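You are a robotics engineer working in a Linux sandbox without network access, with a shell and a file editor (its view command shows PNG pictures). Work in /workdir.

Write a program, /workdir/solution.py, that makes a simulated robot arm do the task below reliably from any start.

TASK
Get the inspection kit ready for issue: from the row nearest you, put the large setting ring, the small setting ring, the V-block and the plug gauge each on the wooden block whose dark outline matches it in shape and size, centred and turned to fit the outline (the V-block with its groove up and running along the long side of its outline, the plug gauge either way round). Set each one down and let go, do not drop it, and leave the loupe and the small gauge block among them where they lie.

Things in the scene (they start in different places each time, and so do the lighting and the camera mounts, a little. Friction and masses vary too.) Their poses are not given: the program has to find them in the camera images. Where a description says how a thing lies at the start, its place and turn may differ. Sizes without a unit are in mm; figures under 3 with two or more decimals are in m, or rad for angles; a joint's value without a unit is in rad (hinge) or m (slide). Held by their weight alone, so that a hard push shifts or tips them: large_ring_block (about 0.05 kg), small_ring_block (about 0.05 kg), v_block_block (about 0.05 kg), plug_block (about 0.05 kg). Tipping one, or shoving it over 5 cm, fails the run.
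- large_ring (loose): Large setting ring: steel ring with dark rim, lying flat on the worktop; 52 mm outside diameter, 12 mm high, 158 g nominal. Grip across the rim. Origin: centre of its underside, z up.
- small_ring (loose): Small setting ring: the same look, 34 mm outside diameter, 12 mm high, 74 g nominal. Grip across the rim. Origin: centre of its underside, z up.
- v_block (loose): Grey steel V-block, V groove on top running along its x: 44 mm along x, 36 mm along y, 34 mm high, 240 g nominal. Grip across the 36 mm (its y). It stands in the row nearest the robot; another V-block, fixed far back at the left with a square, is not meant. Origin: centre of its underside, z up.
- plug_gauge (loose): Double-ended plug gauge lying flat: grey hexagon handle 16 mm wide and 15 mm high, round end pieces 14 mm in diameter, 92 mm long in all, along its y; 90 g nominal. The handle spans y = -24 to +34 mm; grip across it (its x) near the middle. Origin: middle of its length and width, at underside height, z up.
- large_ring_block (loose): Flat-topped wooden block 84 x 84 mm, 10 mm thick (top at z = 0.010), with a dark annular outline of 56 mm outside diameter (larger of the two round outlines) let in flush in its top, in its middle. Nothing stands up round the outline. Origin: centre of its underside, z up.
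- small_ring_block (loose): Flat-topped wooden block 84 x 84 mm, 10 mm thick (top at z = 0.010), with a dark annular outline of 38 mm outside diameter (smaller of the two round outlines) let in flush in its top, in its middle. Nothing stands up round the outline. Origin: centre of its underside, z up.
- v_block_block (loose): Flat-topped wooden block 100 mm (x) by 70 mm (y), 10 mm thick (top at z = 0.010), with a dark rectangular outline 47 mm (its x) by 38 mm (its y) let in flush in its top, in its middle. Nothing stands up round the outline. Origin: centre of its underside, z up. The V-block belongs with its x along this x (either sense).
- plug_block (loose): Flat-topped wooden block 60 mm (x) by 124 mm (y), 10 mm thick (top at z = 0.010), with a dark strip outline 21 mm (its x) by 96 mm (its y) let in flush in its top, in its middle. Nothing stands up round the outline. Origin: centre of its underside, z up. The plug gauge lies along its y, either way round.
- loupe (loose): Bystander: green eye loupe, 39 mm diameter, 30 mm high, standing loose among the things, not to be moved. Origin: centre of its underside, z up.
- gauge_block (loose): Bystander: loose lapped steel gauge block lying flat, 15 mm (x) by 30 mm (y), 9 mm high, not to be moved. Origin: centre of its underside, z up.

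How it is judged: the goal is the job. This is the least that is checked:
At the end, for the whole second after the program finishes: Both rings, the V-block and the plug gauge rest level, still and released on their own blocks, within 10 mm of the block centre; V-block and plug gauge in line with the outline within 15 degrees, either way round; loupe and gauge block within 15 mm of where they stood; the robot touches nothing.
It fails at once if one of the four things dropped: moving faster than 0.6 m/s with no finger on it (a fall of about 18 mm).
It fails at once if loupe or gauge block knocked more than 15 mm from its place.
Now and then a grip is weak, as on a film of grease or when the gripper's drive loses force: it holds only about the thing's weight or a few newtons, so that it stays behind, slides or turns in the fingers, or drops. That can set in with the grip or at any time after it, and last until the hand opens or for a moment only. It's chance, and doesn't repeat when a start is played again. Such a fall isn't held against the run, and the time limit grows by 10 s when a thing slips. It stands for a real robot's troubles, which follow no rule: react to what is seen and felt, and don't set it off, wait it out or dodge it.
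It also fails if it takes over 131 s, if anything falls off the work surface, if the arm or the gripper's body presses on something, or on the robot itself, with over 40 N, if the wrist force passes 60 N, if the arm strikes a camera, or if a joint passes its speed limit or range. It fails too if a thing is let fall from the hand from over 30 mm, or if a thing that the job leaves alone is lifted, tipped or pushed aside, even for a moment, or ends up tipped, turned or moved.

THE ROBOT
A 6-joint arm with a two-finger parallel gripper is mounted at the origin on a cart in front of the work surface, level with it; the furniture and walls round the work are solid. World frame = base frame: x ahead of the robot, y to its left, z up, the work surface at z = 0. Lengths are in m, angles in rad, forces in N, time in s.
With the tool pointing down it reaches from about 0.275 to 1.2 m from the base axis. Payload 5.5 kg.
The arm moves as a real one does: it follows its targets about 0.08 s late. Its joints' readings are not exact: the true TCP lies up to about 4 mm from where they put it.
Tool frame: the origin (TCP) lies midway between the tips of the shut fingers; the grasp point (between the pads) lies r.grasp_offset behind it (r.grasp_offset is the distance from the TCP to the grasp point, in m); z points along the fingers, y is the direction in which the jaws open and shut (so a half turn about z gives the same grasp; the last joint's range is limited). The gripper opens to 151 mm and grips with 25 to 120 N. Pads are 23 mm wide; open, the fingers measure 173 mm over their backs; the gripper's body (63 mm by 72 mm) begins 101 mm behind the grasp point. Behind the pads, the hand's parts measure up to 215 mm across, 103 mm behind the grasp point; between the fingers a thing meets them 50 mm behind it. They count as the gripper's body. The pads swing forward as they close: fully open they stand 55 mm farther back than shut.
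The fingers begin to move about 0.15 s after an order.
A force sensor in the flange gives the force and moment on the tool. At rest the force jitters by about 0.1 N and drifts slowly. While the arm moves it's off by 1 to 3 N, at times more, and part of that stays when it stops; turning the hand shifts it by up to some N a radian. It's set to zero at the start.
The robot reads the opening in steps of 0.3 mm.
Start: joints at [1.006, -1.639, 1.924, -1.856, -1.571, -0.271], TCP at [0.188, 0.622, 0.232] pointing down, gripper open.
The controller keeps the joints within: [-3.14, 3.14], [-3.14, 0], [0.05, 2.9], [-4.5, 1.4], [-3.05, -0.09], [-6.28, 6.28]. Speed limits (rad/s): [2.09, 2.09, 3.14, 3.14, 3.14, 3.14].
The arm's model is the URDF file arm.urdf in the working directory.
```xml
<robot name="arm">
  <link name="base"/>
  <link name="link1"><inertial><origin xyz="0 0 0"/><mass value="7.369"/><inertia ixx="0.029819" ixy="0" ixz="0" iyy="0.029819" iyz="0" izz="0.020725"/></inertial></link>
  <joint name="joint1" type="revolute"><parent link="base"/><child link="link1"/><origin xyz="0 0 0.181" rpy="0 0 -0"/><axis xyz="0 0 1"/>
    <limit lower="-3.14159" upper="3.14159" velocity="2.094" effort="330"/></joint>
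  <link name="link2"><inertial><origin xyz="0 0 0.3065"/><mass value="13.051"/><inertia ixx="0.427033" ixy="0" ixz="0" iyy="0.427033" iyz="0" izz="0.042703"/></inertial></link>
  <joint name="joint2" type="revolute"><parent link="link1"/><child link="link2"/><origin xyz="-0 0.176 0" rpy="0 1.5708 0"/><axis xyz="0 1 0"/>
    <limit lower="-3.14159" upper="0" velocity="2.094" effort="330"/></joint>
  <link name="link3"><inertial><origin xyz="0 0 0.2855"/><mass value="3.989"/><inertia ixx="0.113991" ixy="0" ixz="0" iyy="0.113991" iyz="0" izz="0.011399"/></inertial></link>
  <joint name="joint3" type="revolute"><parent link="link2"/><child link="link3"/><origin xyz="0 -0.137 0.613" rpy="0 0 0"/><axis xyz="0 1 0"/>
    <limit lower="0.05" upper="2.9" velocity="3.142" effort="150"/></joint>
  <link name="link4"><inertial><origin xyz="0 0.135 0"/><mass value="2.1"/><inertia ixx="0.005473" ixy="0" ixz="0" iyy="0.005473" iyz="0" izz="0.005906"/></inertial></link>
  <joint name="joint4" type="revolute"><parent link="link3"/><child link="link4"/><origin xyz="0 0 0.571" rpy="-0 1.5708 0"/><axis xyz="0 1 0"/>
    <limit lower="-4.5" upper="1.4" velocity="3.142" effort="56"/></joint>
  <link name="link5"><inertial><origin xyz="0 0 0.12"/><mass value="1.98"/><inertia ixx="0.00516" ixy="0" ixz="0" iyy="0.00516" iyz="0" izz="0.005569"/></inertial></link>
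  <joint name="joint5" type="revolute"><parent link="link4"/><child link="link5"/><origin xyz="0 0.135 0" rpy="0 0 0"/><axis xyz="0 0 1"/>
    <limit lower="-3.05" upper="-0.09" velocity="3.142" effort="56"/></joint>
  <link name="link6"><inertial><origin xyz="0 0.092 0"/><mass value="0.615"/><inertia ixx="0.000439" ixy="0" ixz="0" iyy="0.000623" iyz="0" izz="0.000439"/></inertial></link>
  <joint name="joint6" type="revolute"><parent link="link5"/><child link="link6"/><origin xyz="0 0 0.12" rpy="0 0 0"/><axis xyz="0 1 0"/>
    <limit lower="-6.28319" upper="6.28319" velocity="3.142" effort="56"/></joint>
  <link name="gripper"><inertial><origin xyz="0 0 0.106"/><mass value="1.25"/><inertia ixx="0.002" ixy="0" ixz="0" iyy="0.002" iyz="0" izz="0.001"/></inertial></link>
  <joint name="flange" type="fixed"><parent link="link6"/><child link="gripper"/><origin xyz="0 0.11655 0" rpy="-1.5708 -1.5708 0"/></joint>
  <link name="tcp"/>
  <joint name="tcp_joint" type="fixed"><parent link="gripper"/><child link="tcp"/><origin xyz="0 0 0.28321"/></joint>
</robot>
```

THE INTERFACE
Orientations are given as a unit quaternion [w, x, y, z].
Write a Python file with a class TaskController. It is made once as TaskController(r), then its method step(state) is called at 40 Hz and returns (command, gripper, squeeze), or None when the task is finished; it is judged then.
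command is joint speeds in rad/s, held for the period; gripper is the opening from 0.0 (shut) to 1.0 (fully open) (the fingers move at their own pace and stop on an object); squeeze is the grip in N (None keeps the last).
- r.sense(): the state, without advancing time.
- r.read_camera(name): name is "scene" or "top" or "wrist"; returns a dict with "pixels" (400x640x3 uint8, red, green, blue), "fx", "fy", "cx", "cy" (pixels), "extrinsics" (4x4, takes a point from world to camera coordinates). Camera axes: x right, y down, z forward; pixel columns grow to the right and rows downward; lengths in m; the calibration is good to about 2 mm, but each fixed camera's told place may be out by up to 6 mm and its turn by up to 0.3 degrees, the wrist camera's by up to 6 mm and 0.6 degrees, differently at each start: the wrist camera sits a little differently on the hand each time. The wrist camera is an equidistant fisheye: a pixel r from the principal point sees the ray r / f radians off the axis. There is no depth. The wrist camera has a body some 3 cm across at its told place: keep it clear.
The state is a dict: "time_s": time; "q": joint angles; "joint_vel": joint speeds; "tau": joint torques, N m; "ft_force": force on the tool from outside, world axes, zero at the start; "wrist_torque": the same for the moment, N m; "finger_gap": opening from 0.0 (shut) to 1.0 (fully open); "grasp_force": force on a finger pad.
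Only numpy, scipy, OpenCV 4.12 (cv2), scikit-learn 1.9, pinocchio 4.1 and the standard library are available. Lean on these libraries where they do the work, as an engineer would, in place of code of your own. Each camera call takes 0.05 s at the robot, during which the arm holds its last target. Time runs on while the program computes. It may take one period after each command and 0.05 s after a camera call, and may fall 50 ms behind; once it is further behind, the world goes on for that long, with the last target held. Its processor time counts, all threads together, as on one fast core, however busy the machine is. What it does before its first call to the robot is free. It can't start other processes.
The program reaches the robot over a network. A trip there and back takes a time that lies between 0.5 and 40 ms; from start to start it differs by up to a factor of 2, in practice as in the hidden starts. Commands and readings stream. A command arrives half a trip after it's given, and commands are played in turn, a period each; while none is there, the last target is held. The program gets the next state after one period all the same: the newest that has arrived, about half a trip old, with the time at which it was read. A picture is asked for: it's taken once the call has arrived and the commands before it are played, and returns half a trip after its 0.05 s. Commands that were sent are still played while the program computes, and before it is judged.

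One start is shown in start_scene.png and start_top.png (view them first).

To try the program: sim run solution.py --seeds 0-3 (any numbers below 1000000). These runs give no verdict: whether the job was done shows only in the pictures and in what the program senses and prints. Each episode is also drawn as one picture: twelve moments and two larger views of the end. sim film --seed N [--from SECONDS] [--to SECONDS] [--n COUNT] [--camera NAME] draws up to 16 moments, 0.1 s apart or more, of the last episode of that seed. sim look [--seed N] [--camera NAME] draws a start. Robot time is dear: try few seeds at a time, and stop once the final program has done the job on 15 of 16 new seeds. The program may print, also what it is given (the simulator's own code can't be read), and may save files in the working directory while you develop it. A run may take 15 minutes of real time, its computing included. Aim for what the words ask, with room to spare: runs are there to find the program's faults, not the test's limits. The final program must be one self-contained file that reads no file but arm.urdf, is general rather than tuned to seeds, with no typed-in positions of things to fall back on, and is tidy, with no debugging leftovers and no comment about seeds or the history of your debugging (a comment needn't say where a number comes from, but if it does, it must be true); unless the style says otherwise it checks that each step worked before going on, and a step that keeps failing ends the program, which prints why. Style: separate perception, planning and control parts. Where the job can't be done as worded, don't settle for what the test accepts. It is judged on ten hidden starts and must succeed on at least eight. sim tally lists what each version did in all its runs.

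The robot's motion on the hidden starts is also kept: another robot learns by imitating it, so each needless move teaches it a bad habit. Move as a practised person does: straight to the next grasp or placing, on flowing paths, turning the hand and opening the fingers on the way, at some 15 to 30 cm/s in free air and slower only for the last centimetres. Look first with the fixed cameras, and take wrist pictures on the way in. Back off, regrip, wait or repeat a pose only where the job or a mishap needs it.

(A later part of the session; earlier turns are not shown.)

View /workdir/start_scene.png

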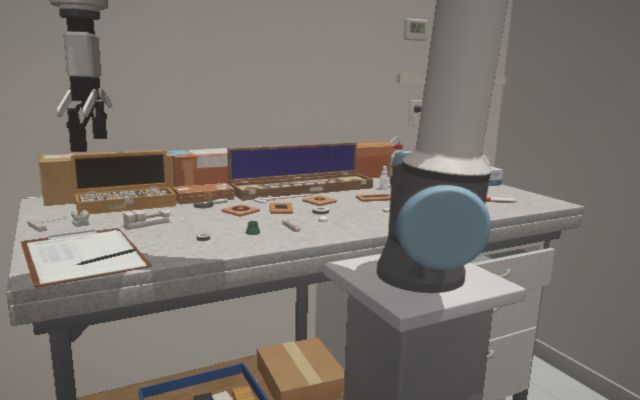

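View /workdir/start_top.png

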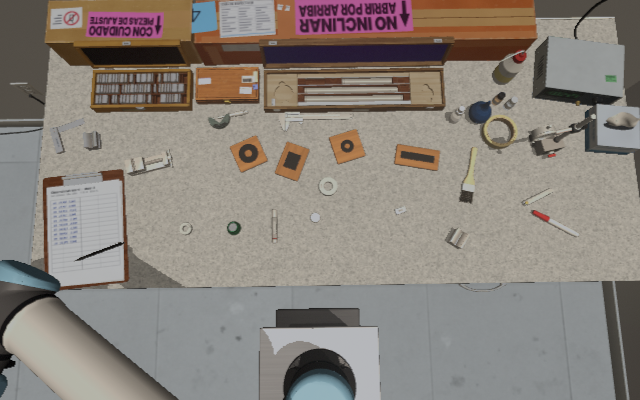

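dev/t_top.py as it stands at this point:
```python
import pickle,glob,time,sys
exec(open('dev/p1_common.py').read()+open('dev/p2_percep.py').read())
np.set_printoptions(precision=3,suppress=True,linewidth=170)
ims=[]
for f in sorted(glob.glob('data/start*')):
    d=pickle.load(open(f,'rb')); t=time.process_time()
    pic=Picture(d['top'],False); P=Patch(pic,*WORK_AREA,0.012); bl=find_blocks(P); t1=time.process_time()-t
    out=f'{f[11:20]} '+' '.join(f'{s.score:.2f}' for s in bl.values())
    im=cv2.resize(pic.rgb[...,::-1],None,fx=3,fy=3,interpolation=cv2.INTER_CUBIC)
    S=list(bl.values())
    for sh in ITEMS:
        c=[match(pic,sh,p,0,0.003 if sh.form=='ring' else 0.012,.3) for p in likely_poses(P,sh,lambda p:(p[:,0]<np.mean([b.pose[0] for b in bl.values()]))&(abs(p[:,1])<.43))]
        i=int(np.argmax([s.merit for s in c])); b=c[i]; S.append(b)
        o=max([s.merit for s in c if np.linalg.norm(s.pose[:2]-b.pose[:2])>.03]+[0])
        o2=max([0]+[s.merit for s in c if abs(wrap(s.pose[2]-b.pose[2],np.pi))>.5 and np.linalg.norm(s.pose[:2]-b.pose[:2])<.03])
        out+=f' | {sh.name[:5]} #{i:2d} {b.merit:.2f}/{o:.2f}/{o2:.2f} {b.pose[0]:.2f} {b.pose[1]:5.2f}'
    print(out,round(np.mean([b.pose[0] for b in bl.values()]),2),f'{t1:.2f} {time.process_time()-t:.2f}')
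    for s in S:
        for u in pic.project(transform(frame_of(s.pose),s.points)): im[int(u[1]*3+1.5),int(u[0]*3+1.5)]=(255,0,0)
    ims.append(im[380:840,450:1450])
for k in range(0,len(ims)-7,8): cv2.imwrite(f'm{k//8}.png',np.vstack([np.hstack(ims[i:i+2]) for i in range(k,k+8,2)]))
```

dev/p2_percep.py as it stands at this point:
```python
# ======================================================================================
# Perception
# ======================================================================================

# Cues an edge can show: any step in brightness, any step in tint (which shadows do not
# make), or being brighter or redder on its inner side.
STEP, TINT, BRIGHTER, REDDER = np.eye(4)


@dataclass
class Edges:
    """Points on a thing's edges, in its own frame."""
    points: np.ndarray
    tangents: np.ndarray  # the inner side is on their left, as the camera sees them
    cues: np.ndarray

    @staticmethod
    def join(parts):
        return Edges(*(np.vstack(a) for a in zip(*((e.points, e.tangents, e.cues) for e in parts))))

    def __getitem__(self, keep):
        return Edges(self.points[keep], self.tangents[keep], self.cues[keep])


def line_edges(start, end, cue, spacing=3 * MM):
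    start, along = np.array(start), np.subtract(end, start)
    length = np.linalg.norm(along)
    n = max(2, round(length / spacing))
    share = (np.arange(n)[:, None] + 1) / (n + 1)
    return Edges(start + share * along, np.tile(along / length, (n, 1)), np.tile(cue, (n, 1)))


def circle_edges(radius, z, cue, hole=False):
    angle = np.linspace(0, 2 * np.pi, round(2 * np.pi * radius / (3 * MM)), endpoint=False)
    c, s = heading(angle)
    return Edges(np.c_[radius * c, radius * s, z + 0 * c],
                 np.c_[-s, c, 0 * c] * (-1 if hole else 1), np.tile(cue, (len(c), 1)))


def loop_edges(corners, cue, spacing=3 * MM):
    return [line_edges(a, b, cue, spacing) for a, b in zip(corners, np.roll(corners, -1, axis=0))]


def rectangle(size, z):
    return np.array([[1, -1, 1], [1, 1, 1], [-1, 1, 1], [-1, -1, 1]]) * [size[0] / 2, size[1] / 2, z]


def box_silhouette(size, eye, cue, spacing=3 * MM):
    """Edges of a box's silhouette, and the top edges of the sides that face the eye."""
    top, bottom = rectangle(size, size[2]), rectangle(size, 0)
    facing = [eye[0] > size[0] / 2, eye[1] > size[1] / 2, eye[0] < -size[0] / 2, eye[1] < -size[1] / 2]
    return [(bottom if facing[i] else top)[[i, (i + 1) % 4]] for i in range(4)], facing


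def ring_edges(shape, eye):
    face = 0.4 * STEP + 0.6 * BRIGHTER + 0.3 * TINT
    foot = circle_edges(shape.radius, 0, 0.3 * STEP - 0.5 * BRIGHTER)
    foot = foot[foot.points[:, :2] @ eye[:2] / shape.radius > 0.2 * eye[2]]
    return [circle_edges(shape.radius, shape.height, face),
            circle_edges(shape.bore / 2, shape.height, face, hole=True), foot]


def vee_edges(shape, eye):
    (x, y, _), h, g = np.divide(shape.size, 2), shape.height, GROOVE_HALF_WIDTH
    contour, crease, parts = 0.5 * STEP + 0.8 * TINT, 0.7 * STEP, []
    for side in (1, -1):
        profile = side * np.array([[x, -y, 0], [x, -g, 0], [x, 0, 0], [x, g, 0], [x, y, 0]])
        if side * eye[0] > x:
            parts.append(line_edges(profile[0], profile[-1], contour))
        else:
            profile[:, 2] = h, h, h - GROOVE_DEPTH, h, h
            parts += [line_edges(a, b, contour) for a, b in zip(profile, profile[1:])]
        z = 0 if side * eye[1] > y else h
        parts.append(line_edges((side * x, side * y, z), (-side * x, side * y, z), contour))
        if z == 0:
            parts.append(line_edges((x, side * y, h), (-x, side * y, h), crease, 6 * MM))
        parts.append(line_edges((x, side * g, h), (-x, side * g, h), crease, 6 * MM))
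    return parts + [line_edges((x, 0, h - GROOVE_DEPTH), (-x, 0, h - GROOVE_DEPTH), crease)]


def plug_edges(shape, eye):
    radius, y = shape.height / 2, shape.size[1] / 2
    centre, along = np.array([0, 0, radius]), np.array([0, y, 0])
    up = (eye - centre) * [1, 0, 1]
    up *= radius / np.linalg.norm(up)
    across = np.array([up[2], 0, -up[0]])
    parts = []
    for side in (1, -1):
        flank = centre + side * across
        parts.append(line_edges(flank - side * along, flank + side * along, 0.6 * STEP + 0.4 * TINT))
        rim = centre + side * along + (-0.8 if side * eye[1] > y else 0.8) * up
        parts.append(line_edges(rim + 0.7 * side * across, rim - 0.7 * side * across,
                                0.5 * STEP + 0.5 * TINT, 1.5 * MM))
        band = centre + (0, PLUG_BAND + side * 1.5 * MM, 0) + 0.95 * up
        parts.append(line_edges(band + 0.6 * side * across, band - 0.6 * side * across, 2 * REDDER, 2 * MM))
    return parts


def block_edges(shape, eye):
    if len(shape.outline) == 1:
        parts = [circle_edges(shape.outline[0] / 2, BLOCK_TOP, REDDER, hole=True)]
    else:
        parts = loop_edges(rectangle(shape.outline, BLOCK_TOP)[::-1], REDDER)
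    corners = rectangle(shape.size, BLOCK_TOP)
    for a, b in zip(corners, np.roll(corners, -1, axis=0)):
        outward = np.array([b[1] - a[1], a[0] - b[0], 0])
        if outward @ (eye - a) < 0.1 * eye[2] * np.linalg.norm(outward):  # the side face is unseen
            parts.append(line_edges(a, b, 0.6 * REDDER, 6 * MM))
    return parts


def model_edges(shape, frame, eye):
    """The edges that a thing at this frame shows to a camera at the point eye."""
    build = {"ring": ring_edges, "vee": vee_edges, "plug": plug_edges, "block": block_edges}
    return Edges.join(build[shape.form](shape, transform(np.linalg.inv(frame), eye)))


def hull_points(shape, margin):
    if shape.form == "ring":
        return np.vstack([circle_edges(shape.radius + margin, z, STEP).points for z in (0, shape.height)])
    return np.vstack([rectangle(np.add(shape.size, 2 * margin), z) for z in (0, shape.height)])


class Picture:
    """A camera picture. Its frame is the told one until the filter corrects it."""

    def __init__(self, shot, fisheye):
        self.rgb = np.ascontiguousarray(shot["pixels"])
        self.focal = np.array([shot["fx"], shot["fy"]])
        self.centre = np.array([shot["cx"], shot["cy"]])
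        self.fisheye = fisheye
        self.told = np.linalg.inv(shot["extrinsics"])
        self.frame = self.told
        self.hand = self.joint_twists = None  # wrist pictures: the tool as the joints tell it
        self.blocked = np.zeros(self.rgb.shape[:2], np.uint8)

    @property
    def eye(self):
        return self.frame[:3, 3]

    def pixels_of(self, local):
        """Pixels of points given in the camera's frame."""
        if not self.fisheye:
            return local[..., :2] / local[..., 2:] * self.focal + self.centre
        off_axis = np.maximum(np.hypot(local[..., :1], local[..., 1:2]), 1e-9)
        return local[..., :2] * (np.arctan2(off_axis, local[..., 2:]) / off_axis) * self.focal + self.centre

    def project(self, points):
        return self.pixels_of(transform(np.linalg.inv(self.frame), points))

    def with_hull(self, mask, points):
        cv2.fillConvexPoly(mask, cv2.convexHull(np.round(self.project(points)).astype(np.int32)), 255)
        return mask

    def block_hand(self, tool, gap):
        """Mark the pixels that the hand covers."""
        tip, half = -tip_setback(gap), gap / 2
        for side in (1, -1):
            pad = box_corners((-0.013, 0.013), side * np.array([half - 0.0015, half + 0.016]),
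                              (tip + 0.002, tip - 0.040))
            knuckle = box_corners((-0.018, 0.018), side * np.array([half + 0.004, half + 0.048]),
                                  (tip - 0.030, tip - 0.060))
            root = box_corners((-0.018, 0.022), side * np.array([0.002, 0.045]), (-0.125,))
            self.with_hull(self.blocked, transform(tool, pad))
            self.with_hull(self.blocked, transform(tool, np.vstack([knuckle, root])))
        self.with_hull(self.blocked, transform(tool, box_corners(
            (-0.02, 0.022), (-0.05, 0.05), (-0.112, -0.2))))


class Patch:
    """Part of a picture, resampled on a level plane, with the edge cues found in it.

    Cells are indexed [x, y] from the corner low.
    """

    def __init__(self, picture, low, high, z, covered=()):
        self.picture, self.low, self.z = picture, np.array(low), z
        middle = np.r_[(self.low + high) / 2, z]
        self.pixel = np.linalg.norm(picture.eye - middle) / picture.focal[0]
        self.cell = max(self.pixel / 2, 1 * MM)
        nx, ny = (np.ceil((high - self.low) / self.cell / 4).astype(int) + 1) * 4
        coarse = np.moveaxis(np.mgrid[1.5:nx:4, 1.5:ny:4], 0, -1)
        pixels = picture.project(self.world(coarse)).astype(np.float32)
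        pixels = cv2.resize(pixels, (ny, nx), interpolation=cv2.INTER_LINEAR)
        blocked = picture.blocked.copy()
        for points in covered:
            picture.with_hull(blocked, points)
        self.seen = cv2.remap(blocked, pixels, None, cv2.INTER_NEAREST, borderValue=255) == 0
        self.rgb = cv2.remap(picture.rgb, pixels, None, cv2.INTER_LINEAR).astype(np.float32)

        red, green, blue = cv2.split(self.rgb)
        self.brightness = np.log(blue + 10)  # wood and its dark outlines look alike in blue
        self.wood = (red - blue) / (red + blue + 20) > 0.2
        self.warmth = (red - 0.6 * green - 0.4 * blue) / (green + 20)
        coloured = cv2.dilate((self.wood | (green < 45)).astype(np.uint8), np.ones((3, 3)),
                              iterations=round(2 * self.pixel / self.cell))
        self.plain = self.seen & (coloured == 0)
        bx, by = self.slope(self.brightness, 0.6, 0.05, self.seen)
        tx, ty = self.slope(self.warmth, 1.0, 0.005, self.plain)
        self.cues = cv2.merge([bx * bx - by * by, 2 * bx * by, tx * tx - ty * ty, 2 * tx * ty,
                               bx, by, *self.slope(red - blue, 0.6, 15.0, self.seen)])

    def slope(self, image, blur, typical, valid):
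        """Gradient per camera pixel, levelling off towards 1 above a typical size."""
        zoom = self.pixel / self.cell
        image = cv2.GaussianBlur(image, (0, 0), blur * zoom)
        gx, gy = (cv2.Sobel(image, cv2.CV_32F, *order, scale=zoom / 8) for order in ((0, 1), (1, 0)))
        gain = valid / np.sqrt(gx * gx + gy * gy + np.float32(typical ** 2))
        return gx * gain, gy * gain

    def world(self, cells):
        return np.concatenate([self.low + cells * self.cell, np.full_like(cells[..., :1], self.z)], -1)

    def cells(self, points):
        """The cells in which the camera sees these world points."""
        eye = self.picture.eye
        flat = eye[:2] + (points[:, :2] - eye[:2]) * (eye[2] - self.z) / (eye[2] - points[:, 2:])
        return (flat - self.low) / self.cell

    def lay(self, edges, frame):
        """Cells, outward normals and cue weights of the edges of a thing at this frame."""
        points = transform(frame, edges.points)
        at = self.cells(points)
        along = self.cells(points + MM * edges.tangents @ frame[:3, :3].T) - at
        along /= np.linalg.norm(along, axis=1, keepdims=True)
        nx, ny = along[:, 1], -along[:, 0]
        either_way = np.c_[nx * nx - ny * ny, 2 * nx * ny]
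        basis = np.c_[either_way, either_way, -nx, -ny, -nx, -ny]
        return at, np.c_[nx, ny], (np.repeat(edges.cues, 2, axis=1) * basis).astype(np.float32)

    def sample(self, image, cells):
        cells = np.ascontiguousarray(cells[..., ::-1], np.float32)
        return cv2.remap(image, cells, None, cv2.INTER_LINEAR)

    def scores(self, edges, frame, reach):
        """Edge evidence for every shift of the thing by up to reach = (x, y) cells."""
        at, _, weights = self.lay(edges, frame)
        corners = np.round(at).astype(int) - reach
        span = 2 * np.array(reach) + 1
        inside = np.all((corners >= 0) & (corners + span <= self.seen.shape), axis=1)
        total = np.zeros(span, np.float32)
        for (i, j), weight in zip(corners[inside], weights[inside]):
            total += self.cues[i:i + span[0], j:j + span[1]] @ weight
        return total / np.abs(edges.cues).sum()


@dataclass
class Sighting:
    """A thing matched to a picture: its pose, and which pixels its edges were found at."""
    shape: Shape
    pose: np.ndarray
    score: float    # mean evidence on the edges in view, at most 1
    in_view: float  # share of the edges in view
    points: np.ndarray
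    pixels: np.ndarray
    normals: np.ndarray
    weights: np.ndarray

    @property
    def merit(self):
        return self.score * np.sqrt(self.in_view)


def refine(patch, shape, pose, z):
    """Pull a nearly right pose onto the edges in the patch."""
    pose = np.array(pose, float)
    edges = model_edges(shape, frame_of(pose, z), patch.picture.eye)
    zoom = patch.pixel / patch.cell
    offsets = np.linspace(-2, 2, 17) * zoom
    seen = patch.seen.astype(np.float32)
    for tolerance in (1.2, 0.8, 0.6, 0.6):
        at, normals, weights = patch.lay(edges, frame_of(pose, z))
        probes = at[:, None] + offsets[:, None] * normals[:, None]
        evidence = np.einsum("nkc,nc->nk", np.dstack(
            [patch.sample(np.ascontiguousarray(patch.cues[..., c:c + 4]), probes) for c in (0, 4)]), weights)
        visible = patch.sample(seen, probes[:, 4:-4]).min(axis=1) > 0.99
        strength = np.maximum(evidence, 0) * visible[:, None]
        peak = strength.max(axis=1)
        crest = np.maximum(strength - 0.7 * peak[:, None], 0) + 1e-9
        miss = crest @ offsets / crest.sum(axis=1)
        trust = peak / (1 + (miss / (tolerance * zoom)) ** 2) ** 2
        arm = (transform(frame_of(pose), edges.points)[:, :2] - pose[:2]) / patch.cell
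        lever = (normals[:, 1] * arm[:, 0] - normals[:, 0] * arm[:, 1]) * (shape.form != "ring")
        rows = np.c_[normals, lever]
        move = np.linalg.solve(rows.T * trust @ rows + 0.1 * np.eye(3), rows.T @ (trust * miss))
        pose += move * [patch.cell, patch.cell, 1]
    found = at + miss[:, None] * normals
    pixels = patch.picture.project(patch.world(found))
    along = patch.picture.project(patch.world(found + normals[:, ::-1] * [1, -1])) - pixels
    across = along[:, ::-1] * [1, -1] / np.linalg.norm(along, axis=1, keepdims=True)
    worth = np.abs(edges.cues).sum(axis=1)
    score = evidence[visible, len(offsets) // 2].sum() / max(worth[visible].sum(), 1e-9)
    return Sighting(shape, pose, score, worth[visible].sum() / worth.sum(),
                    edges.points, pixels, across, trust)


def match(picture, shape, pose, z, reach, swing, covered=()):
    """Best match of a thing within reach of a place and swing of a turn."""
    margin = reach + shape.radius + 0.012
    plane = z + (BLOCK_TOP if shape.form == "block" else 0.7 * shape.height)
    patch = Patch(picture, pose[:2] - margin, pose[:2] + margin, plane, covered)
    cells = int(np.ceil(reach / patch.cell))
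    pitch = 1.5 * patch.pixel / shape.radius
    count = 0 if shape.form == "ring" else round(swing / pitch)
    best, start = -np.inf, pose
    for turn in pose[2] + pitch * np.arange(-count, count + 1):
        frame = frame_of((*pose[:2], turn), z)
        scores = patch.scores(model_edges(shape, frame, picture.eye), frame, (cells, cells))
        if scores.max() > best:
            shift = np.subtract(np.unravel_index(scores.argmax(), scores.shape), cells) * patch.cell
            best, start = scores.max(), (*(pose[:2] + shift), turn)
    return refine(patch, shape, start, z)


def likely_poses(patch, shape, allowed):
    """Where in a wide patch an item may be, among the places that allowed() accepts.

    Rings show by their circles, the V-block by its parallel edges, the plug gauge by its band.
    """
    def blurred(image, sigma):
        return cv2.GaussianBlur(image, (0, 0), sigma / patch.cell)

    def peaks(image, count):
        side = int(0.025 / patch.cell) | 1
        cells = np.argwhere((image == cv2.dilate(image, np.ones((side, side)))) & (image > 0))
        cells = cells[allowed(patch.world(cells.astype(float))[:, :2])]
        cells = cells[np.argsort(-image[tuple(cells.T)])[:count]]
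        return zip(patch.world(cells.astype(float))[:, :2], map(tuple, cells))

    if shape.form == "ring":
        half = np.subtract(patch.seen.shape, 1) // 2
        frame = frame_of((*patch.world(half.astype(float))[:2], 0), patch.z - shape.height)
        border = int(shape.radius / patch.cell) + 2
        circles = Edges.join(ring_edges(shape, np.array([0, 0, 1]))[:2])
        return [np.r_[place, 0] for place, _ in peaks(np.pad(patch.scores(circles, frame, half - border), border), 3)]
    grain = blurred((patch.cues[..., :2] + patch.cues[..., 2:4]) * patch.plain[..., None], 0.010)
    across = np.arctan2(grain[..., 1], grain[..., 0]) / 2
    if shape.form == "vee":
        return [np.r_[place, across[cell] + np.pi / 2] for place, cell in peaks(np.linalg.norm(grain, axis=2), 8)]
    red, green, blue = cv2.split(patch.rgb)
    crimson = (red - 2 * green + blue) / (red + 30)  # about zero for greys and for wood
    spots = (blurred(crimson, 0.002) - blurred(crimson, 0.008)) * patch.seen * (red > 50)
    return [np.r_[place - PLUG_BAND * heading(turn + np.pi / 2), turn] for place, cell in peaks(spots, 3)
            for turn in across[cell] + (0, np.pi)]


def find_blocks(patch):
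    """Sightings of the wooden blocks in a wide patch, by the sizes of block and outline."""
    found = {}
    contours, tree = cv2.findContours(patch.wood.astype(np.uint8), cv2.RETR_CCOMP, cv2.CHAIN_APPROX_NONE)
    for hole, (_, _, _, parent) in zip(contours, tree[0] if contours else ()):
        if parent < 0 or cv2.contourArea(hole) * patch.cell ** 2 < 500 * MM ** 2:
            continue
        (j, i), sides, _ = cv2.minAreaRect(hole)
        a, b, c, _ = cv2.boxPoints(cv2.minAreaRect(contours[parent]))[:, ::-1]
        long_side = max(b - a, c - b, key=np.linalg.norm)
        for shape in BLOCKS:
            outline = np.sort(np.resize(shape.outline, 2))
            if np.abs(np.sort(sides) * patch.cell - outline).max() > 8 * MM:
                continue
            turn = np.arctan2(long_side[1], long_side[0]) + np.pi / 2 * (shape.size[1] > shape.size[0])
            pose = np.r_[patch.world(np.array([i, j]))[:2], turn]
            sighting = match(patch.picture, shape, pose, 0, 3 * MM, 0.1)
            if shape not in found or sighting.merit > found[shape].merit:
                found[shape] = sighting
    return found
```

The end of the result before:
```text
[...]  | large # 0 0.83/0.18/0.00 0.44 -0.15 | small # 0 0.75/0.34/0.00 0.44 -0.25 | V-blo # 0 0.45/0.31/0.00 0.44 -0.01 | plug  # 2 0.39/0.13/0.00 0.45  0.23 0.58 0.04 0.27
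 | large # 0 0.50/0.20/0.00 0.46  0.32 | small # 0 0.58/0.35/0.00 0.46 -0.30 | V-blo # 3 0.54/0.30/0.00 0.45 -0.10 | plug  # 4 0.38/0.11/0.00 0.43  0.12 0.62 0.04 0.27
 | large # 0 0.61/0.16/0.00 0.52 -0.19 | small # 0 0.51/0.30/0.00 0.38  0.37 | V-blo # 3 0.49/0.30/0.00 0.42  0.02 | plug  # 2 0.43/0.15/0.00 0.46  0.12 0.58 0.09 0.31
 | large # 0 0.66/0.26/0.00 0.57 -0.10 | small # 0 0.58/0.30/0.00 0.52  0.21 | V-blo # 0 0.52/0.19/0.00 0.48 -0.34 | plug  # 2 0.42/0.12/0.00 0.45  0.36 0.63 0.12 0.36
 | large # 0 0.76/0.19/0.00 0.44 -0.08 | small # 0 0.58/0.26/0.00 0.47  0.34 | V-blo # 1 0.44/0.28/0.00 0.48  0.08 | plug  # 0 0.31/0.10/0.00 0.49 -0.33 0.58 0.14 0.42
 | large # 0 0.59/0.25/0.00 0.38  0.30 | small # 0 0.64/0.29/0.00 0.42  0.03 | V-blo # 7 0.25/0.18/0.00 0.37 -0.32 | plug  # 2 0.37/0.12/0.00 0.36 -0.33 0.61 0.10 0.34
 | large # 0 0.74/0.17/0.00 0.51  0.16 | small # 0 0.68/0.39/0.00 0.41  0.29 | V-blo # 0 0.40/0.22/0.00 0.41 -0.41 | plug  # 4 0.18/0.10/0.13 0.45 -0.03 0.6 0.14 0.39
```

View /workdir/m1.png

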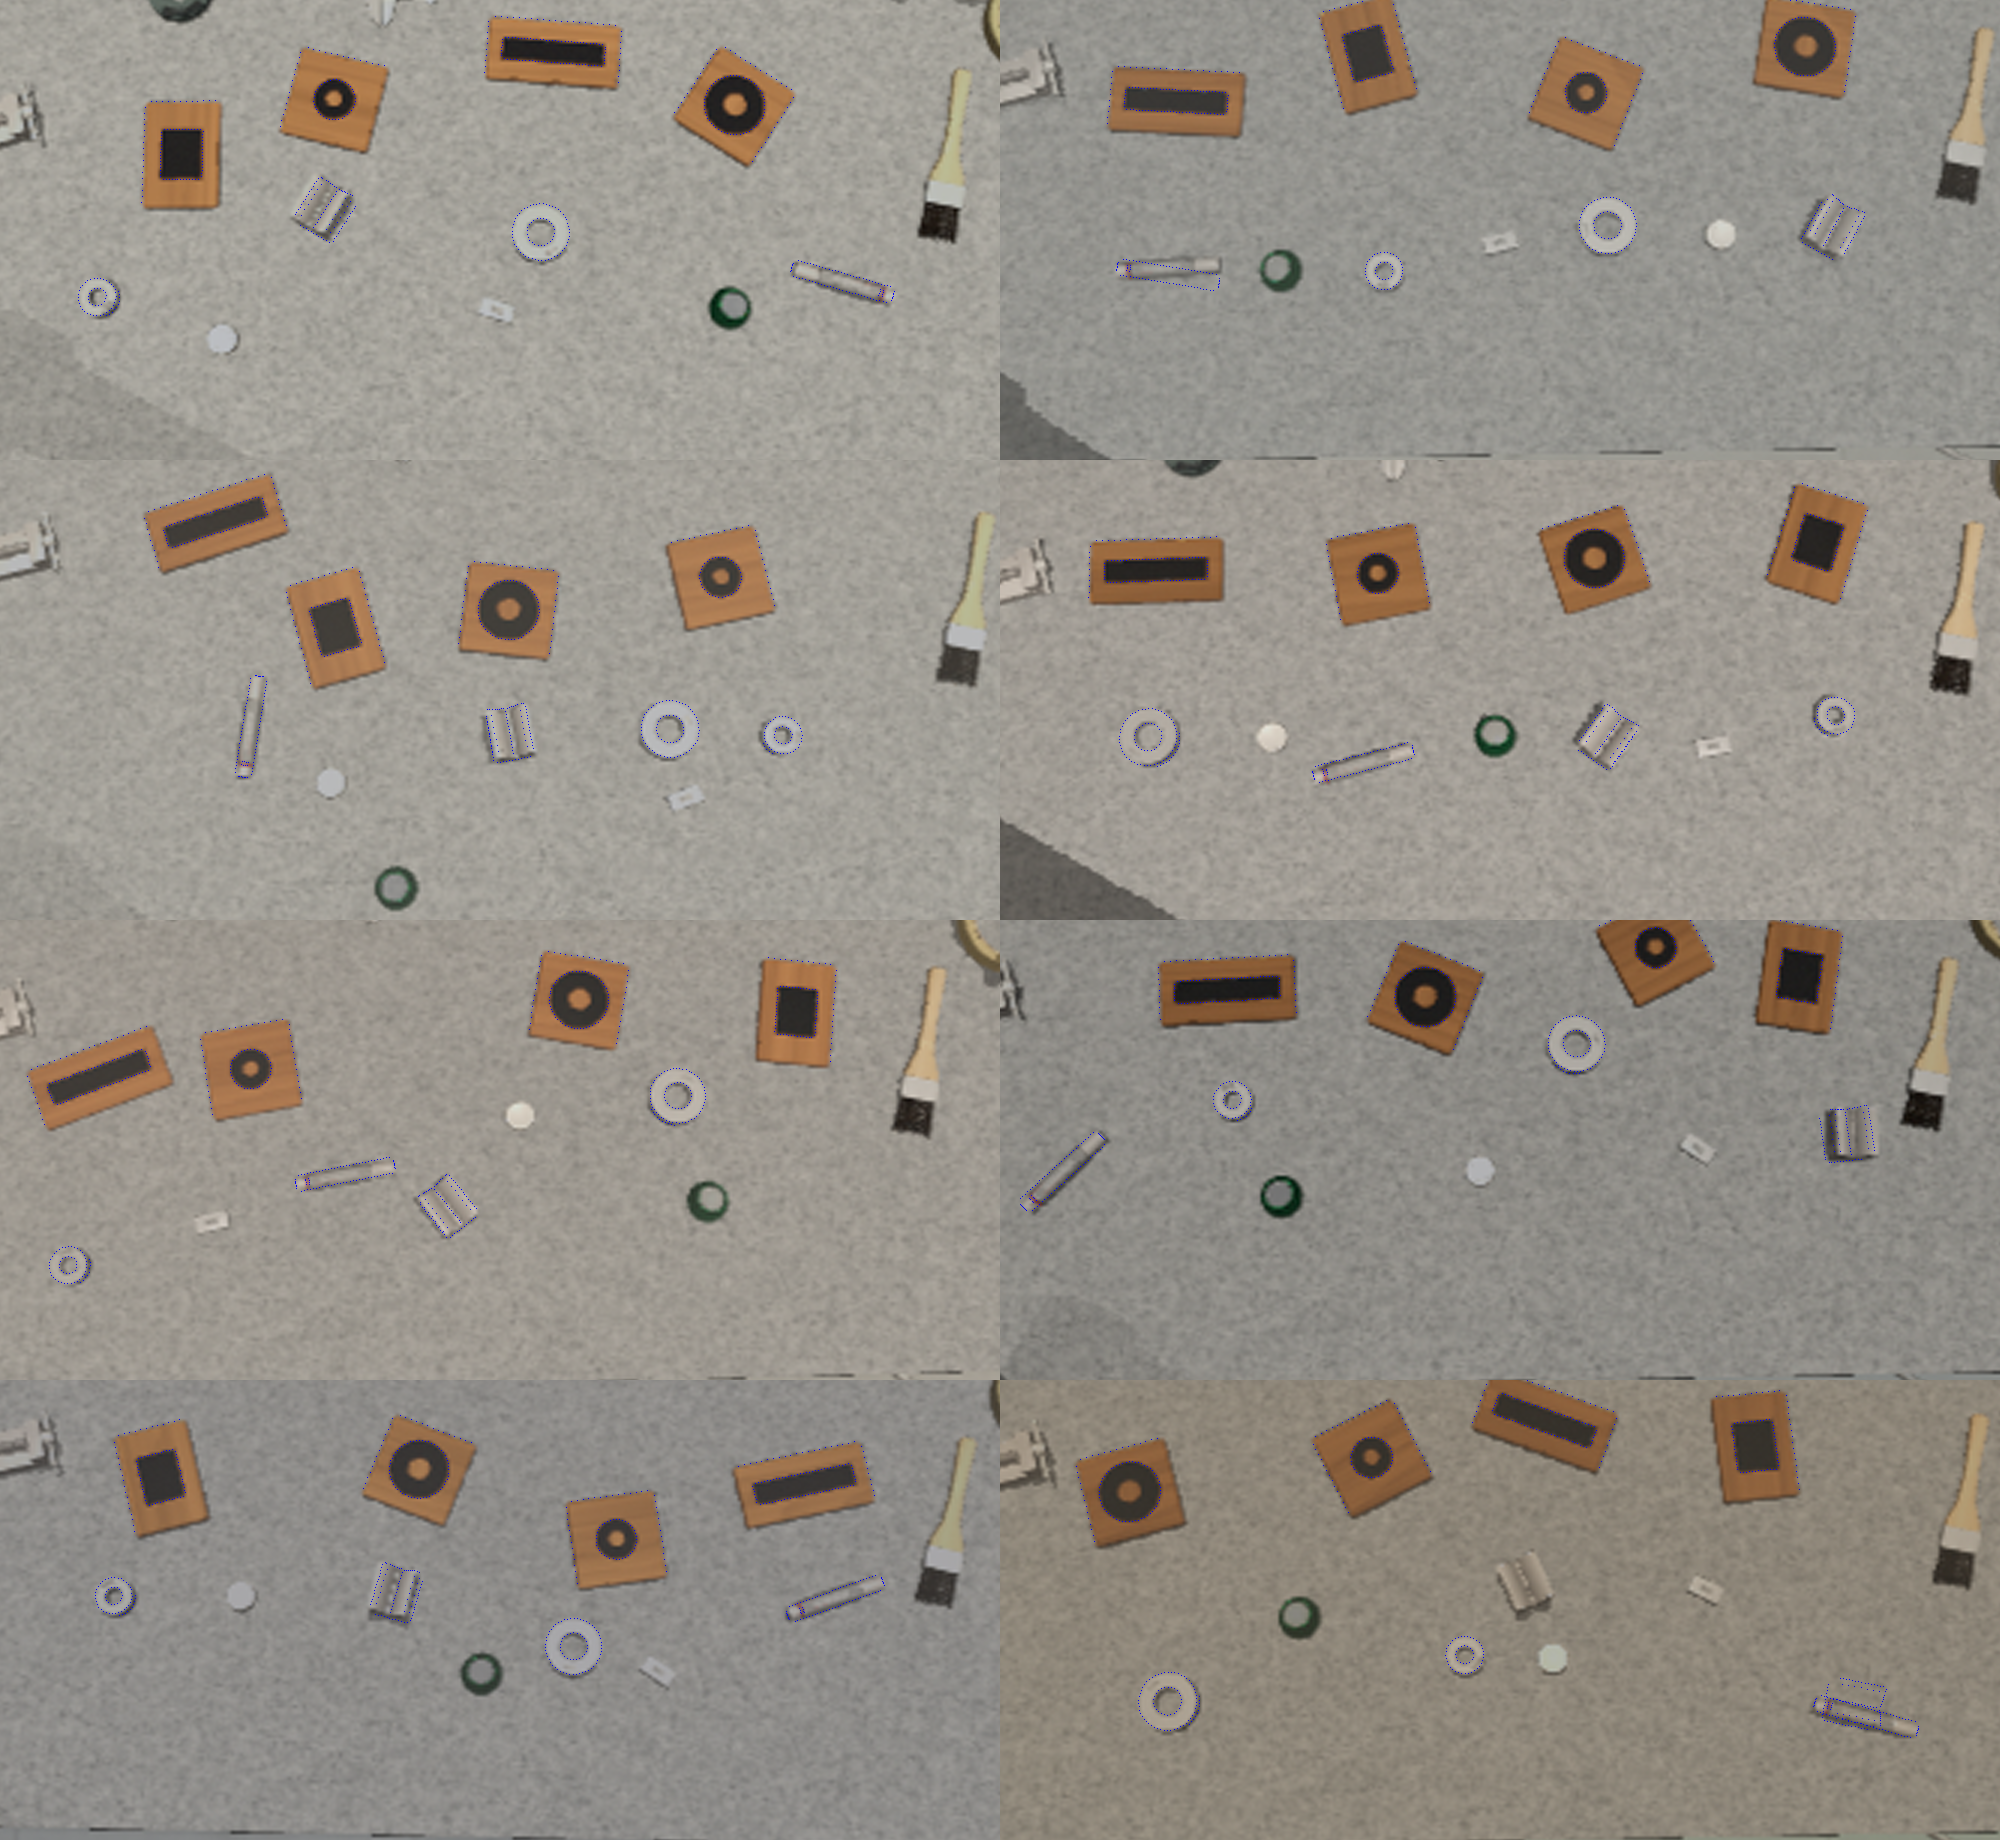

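```bash
cd /workdir; python3 - <<'E'
s=open('dev/p2_percep.py').read()
a=s.index("    grain = blurred("); b=s.index("def find_blocks")
s=s[:a]+'''    if shape.form == "vee":
        grain = blurred((patch.cues[..., :2] + patch.cues[..., 2:4]) * patch.plain[..., None], 0.012)
        return [np.r_[place, (np.arctan2(*grain[cell][::-1]) + np.pi) / 2]
                for place, cell in peaks(np.linalg.norm(grain, axis=2), 8)]
    red, green, blue = cv2.split(patch.rgb)
    crimson = np.maximum(red - 2 * green + blue, 0) / (red + 30)  # about zero for greys and for wood
    spots = (blurred(crimson, 0.002) - blurred(crimson, 0.008)) * patch.seen * (red > 50)
    edges = model_edges(shape, np.eye(4), np.array([0, 0, 1]))

    def swung_about(band):
        poses = [np.r_[band - PLUG_BAND * heading(turn + np.pi / 2), turn] for turn in np.arange(0, 2 * np.pi, 0.07)]
        return max(poses, key=lambda pose: patch.evidence(edges, frame_of(pose, patch.z - shape.height)).sum())

    return [swung_about(place) for place, _ in peaks(spots, 3)]


'''+s[b:]
s=s.replace('''    def scores(self''','''    def evidence(self, edges, frame, offsets=(0.0,)):
        """Evidence for each edge point, at these distances (in cells) outside it."""
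        at, normals, weights = self.lay(edges, frame)
        probes = at[:, None] + np.array(offsets)[:, None] * normals[:, None]
        return np.einsum("nkc,nc->nk", self.sample(self.cues, probes), weights)

    def scores(self''')
s=s.replace('''        at, normals, weights = patch.lay(edges, frame_of(pose, z))
        probes = at[:, None] + offsets[:, None] * normals[:, None]
        evidence = np.einsum("nkc,nc->nk", np.dstack(
            [patch.sample(np.ascontiguousarray(patch.cues[..., c:c + 4]), probes) for c in (0, 4)]), weights)
        visible = patch.sample(seen, probes[:, 4:-4]).min(axis=1) > 0.99
''','''        at, normals, _ = patch.lay(edges, frame_of(pose, z))
        evidence = patch.evidence(edges, frame_of(pose, z), offsets)
        visible = patch.sample(seen, at[:, None] + offsets[4:-4, None] * normals[:, None]).min(axis=1) > 0.99
''')
s=s.replace('''        rim = centre''','''        facet = centre + 0.55 * side * across + 0.8 * up
        parts.append(line_edges(facet - side * along, facet + side * along, 0.3 * STEP + 0.3 * BRIGHTER, 5 * MM))
        rim = centre''')
s=s.replace('''np.uint8)

    @property
    def eye''','''np.uint8)
        self.gains = 150 / self.worktop_colour()

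    def worktop_colour(self):
        x, y = np.meshgrid(*np.linspace(*WORK_AREA, 30).T)
        u, v = self.project(np.c_[x.ravel(), y.ravel(), 0 * x.ravel()]).astype(int).T
        inside = (u >= 0) & (u < self.rgb.shape[1]) & (v >= 0) & (v < self.rgb.shape[0])
        colours = self.rgb[v[inside], u[inside]].astype(np.float32) + 1
        lit = colours[colours[:, 2] >= np.median(colours[:, 2])]
        return np.median(lit / lit[:, 1:2], axis=0) * np.median(lit[:, 1])

    @property
    def eye''').replace("cv2.INTER_LINEAR).astype(np.float32)\n","cv2.INTER_LINEAR) * picture.gains\n").replace("(red + blue + 20) > 0.2","(red + blue + 20) > 0.15")
open('dev/p2_percep.py','w').write(s)
s=open('dev/t_top.py').read()
s=s.replace("&(abs(p[:,1])<.43)","&(abs(p[:,1])<.45)&(p[:,0]>.28)").replace("0.012,.3","0.006 if sh is PLUG else .012,.1 if sh is PLUG else .3")
open('dev/t_top.py','w').write(s)
E
python3 dev/t_top.py | cut -c30-
```

View /workdir/m1.png

```text
large # 0 0.59/0.23/0.00 0.39  0.17 | small # 0 0.58/0.27/0.00 0.45 -0.22 | V-blo # 2 0.50/0.26/0.00 0.49  0.18 | plug  # 0 0.41/0.22/0.00 0.41 -0.08 0.56 0.16 0.70
 | large # 0 0.60/0.24/0.00 0.41 -0.26 | small # 0 0.60/0.22/0.00 0.43 -0.11 | V-blo # 1 0.56/0.24/0.00 0.42  0.06 | plug  # 0 0.45/0.29/0.00 0.34  0.25 0.58 0.24 0.64
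 | large # 0 0.60/0.22/0.00 0.45  0.31 | small # 0 0.79/0.32/0.00 0.47 -0.07 | V-blo # 0 0.48/0.27/0.00 0.46  0.10 | plug  # 0 0.44/0.29/0.00 0.44 -0.29 0.61 0.25 0.58
 | large # 0 0.62/0.25/0.00 0.45  0.09 | small # 0 0.63/0.25/0.00 0.45 -0.11 | V-blo # 3 0.54/0.26/0.12 0.42  0.31 | plug  # 0 0.43/0.30/0.00 0.44 -0.32 0.6 0.06 0.38
 | large # 0 0.60/0.26/0.00 0.45  0.11 | small # 0 0.56/0.27/0.00 0.44  0.32 | V-blo # 2 0.58/0.37/0.00 0.46 -0.09 | plug  # 0 0.44/0.12/0.00 0.45 -0.31 0.61 0.42 0.74
 | large # 0 0.63/0.22/0.00 0.47  0.41 | small # 0 0.66/0.36/0.00 0.46  0.04 | V-blo # 2 0.57/0.19/0.00 0.42 -0.11 | plug  # 0 0.44/0.17/0.00 0.32 -0.34 0.59 0.26 0.56
 | large # 0 0.62/0.22/0.00 0.45 -0.32 | small # 0 0.66/0.31/0.00 0.44 -0.11 | V-blo # 1 0.52/0.26/0.00 0.44  0.27 | plug  # 0 0.40/0.24/0.00 0.44  0.11 0.6 0.39 0.68
 | large # 0 0.77/0.20/0.00 0.44 -0.22 | small # 0 0.68/0.36/0.00 0.46 -0.38 | V-blo # 0 0.50/0.34/0.00 0.46  0.12 | plug  # 0 0.38/0.17/0.00 0.40  0.23 0.58 0.53 0.80
 | large # 0 0.74/0.16/0.00 0.49 -0.05 | small # 0 0.62/0.32/0.00 0.45  0.35 | V-blo # 1 0.52/0.26/0.00 0.52  0.14 | plug  # 0 0.44/0.26/0.00 0.44 -0.32 0.62 0.52 0.82
 | large # 0 0.70/0.21/0.00 0.47 -0.10 | small # 0 0.67/0.32/0.00 0.43  0.11 | V-blo # 3 0.57/0.31/0.00 0.46 -0.30 | plug  # 0 0.44/0.27/0.00 0.44  0.31 0.61 0.10 0.43
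 | large # 0 0.83/0.18/0.00 0.44 -0.15 | small # 0 0.76/0.34/0.00 0.44 -0.25 | V-blo # 0 0.45/0.29/0.00 0.44 -0.01 | plug  # 0 0.39/0.17/0.00 0.45  0.23 0.58 0.10 0.43
 | large # 0 0.49/0.20/0.00 0.46  0.32 | small # 0 0.57/0.35/0.00 0.46 -0.30 | V-blo # 0 0.51/0.31/0.00 0.45 -0.10 | plug  # 0 0.42/0.23/0.00 0.43  0.12 0.62 0.06 0.36
 | large # 0 0.60/0.16/0.00 0.52 -0.19 | small # 0 0.50/0.30/0.00 0.38  0.37 | V-blo # 3 0.48/0.28/0.00 0.42  0.02 | plug  # 0 0.42/0.30/0.00 0.46  0.12 0.58 0.21 0.55
 | large # 0 0.66/0.26/0.00 0.57 -0.10 | small # 0 0.57/0.30/0.00 0.52  0.21 | V-blo # 0 0.57/0.19/0.00 0.48 -0.35 | plug  # 0 0.44/0.32/0.00 0.45  0.36 0.63 0.51 0.86
 | large # 0 0.77/0.18/0.00 0.44 -0.08 | small # 0 0.59/0.26/0.00 0.47  0.34 | V-blo # 1 0.44/0.30/0.00 0.48  0.08 | plug  # 0 0.39/0.28/0.00 0.49 -0.33 0.58 0.56 0.89
 | large # 0 0.58/0.24/0.00 0.38  0.30 | small # 0 0.63/0.30/0.00 0.42  0.03 | V-blo # 3 0.39/0.33/0.00 0.48 -0.02 | plug  # 0 0.40/0.21/0.00 0.36 -0.33 0.61 0.44 0.79
 | large # 0 0.74/0.17/0.00 0.51  0.16 | small # 0 0.68/0.39/0.00 0.41  0.29 | V-blo # 0 0.40/0.27/0.11 0.41 -0.41 | plug  # 0 0.37/0.20/0.00 0.44 -0.04 0.6 0.62 0.92
```

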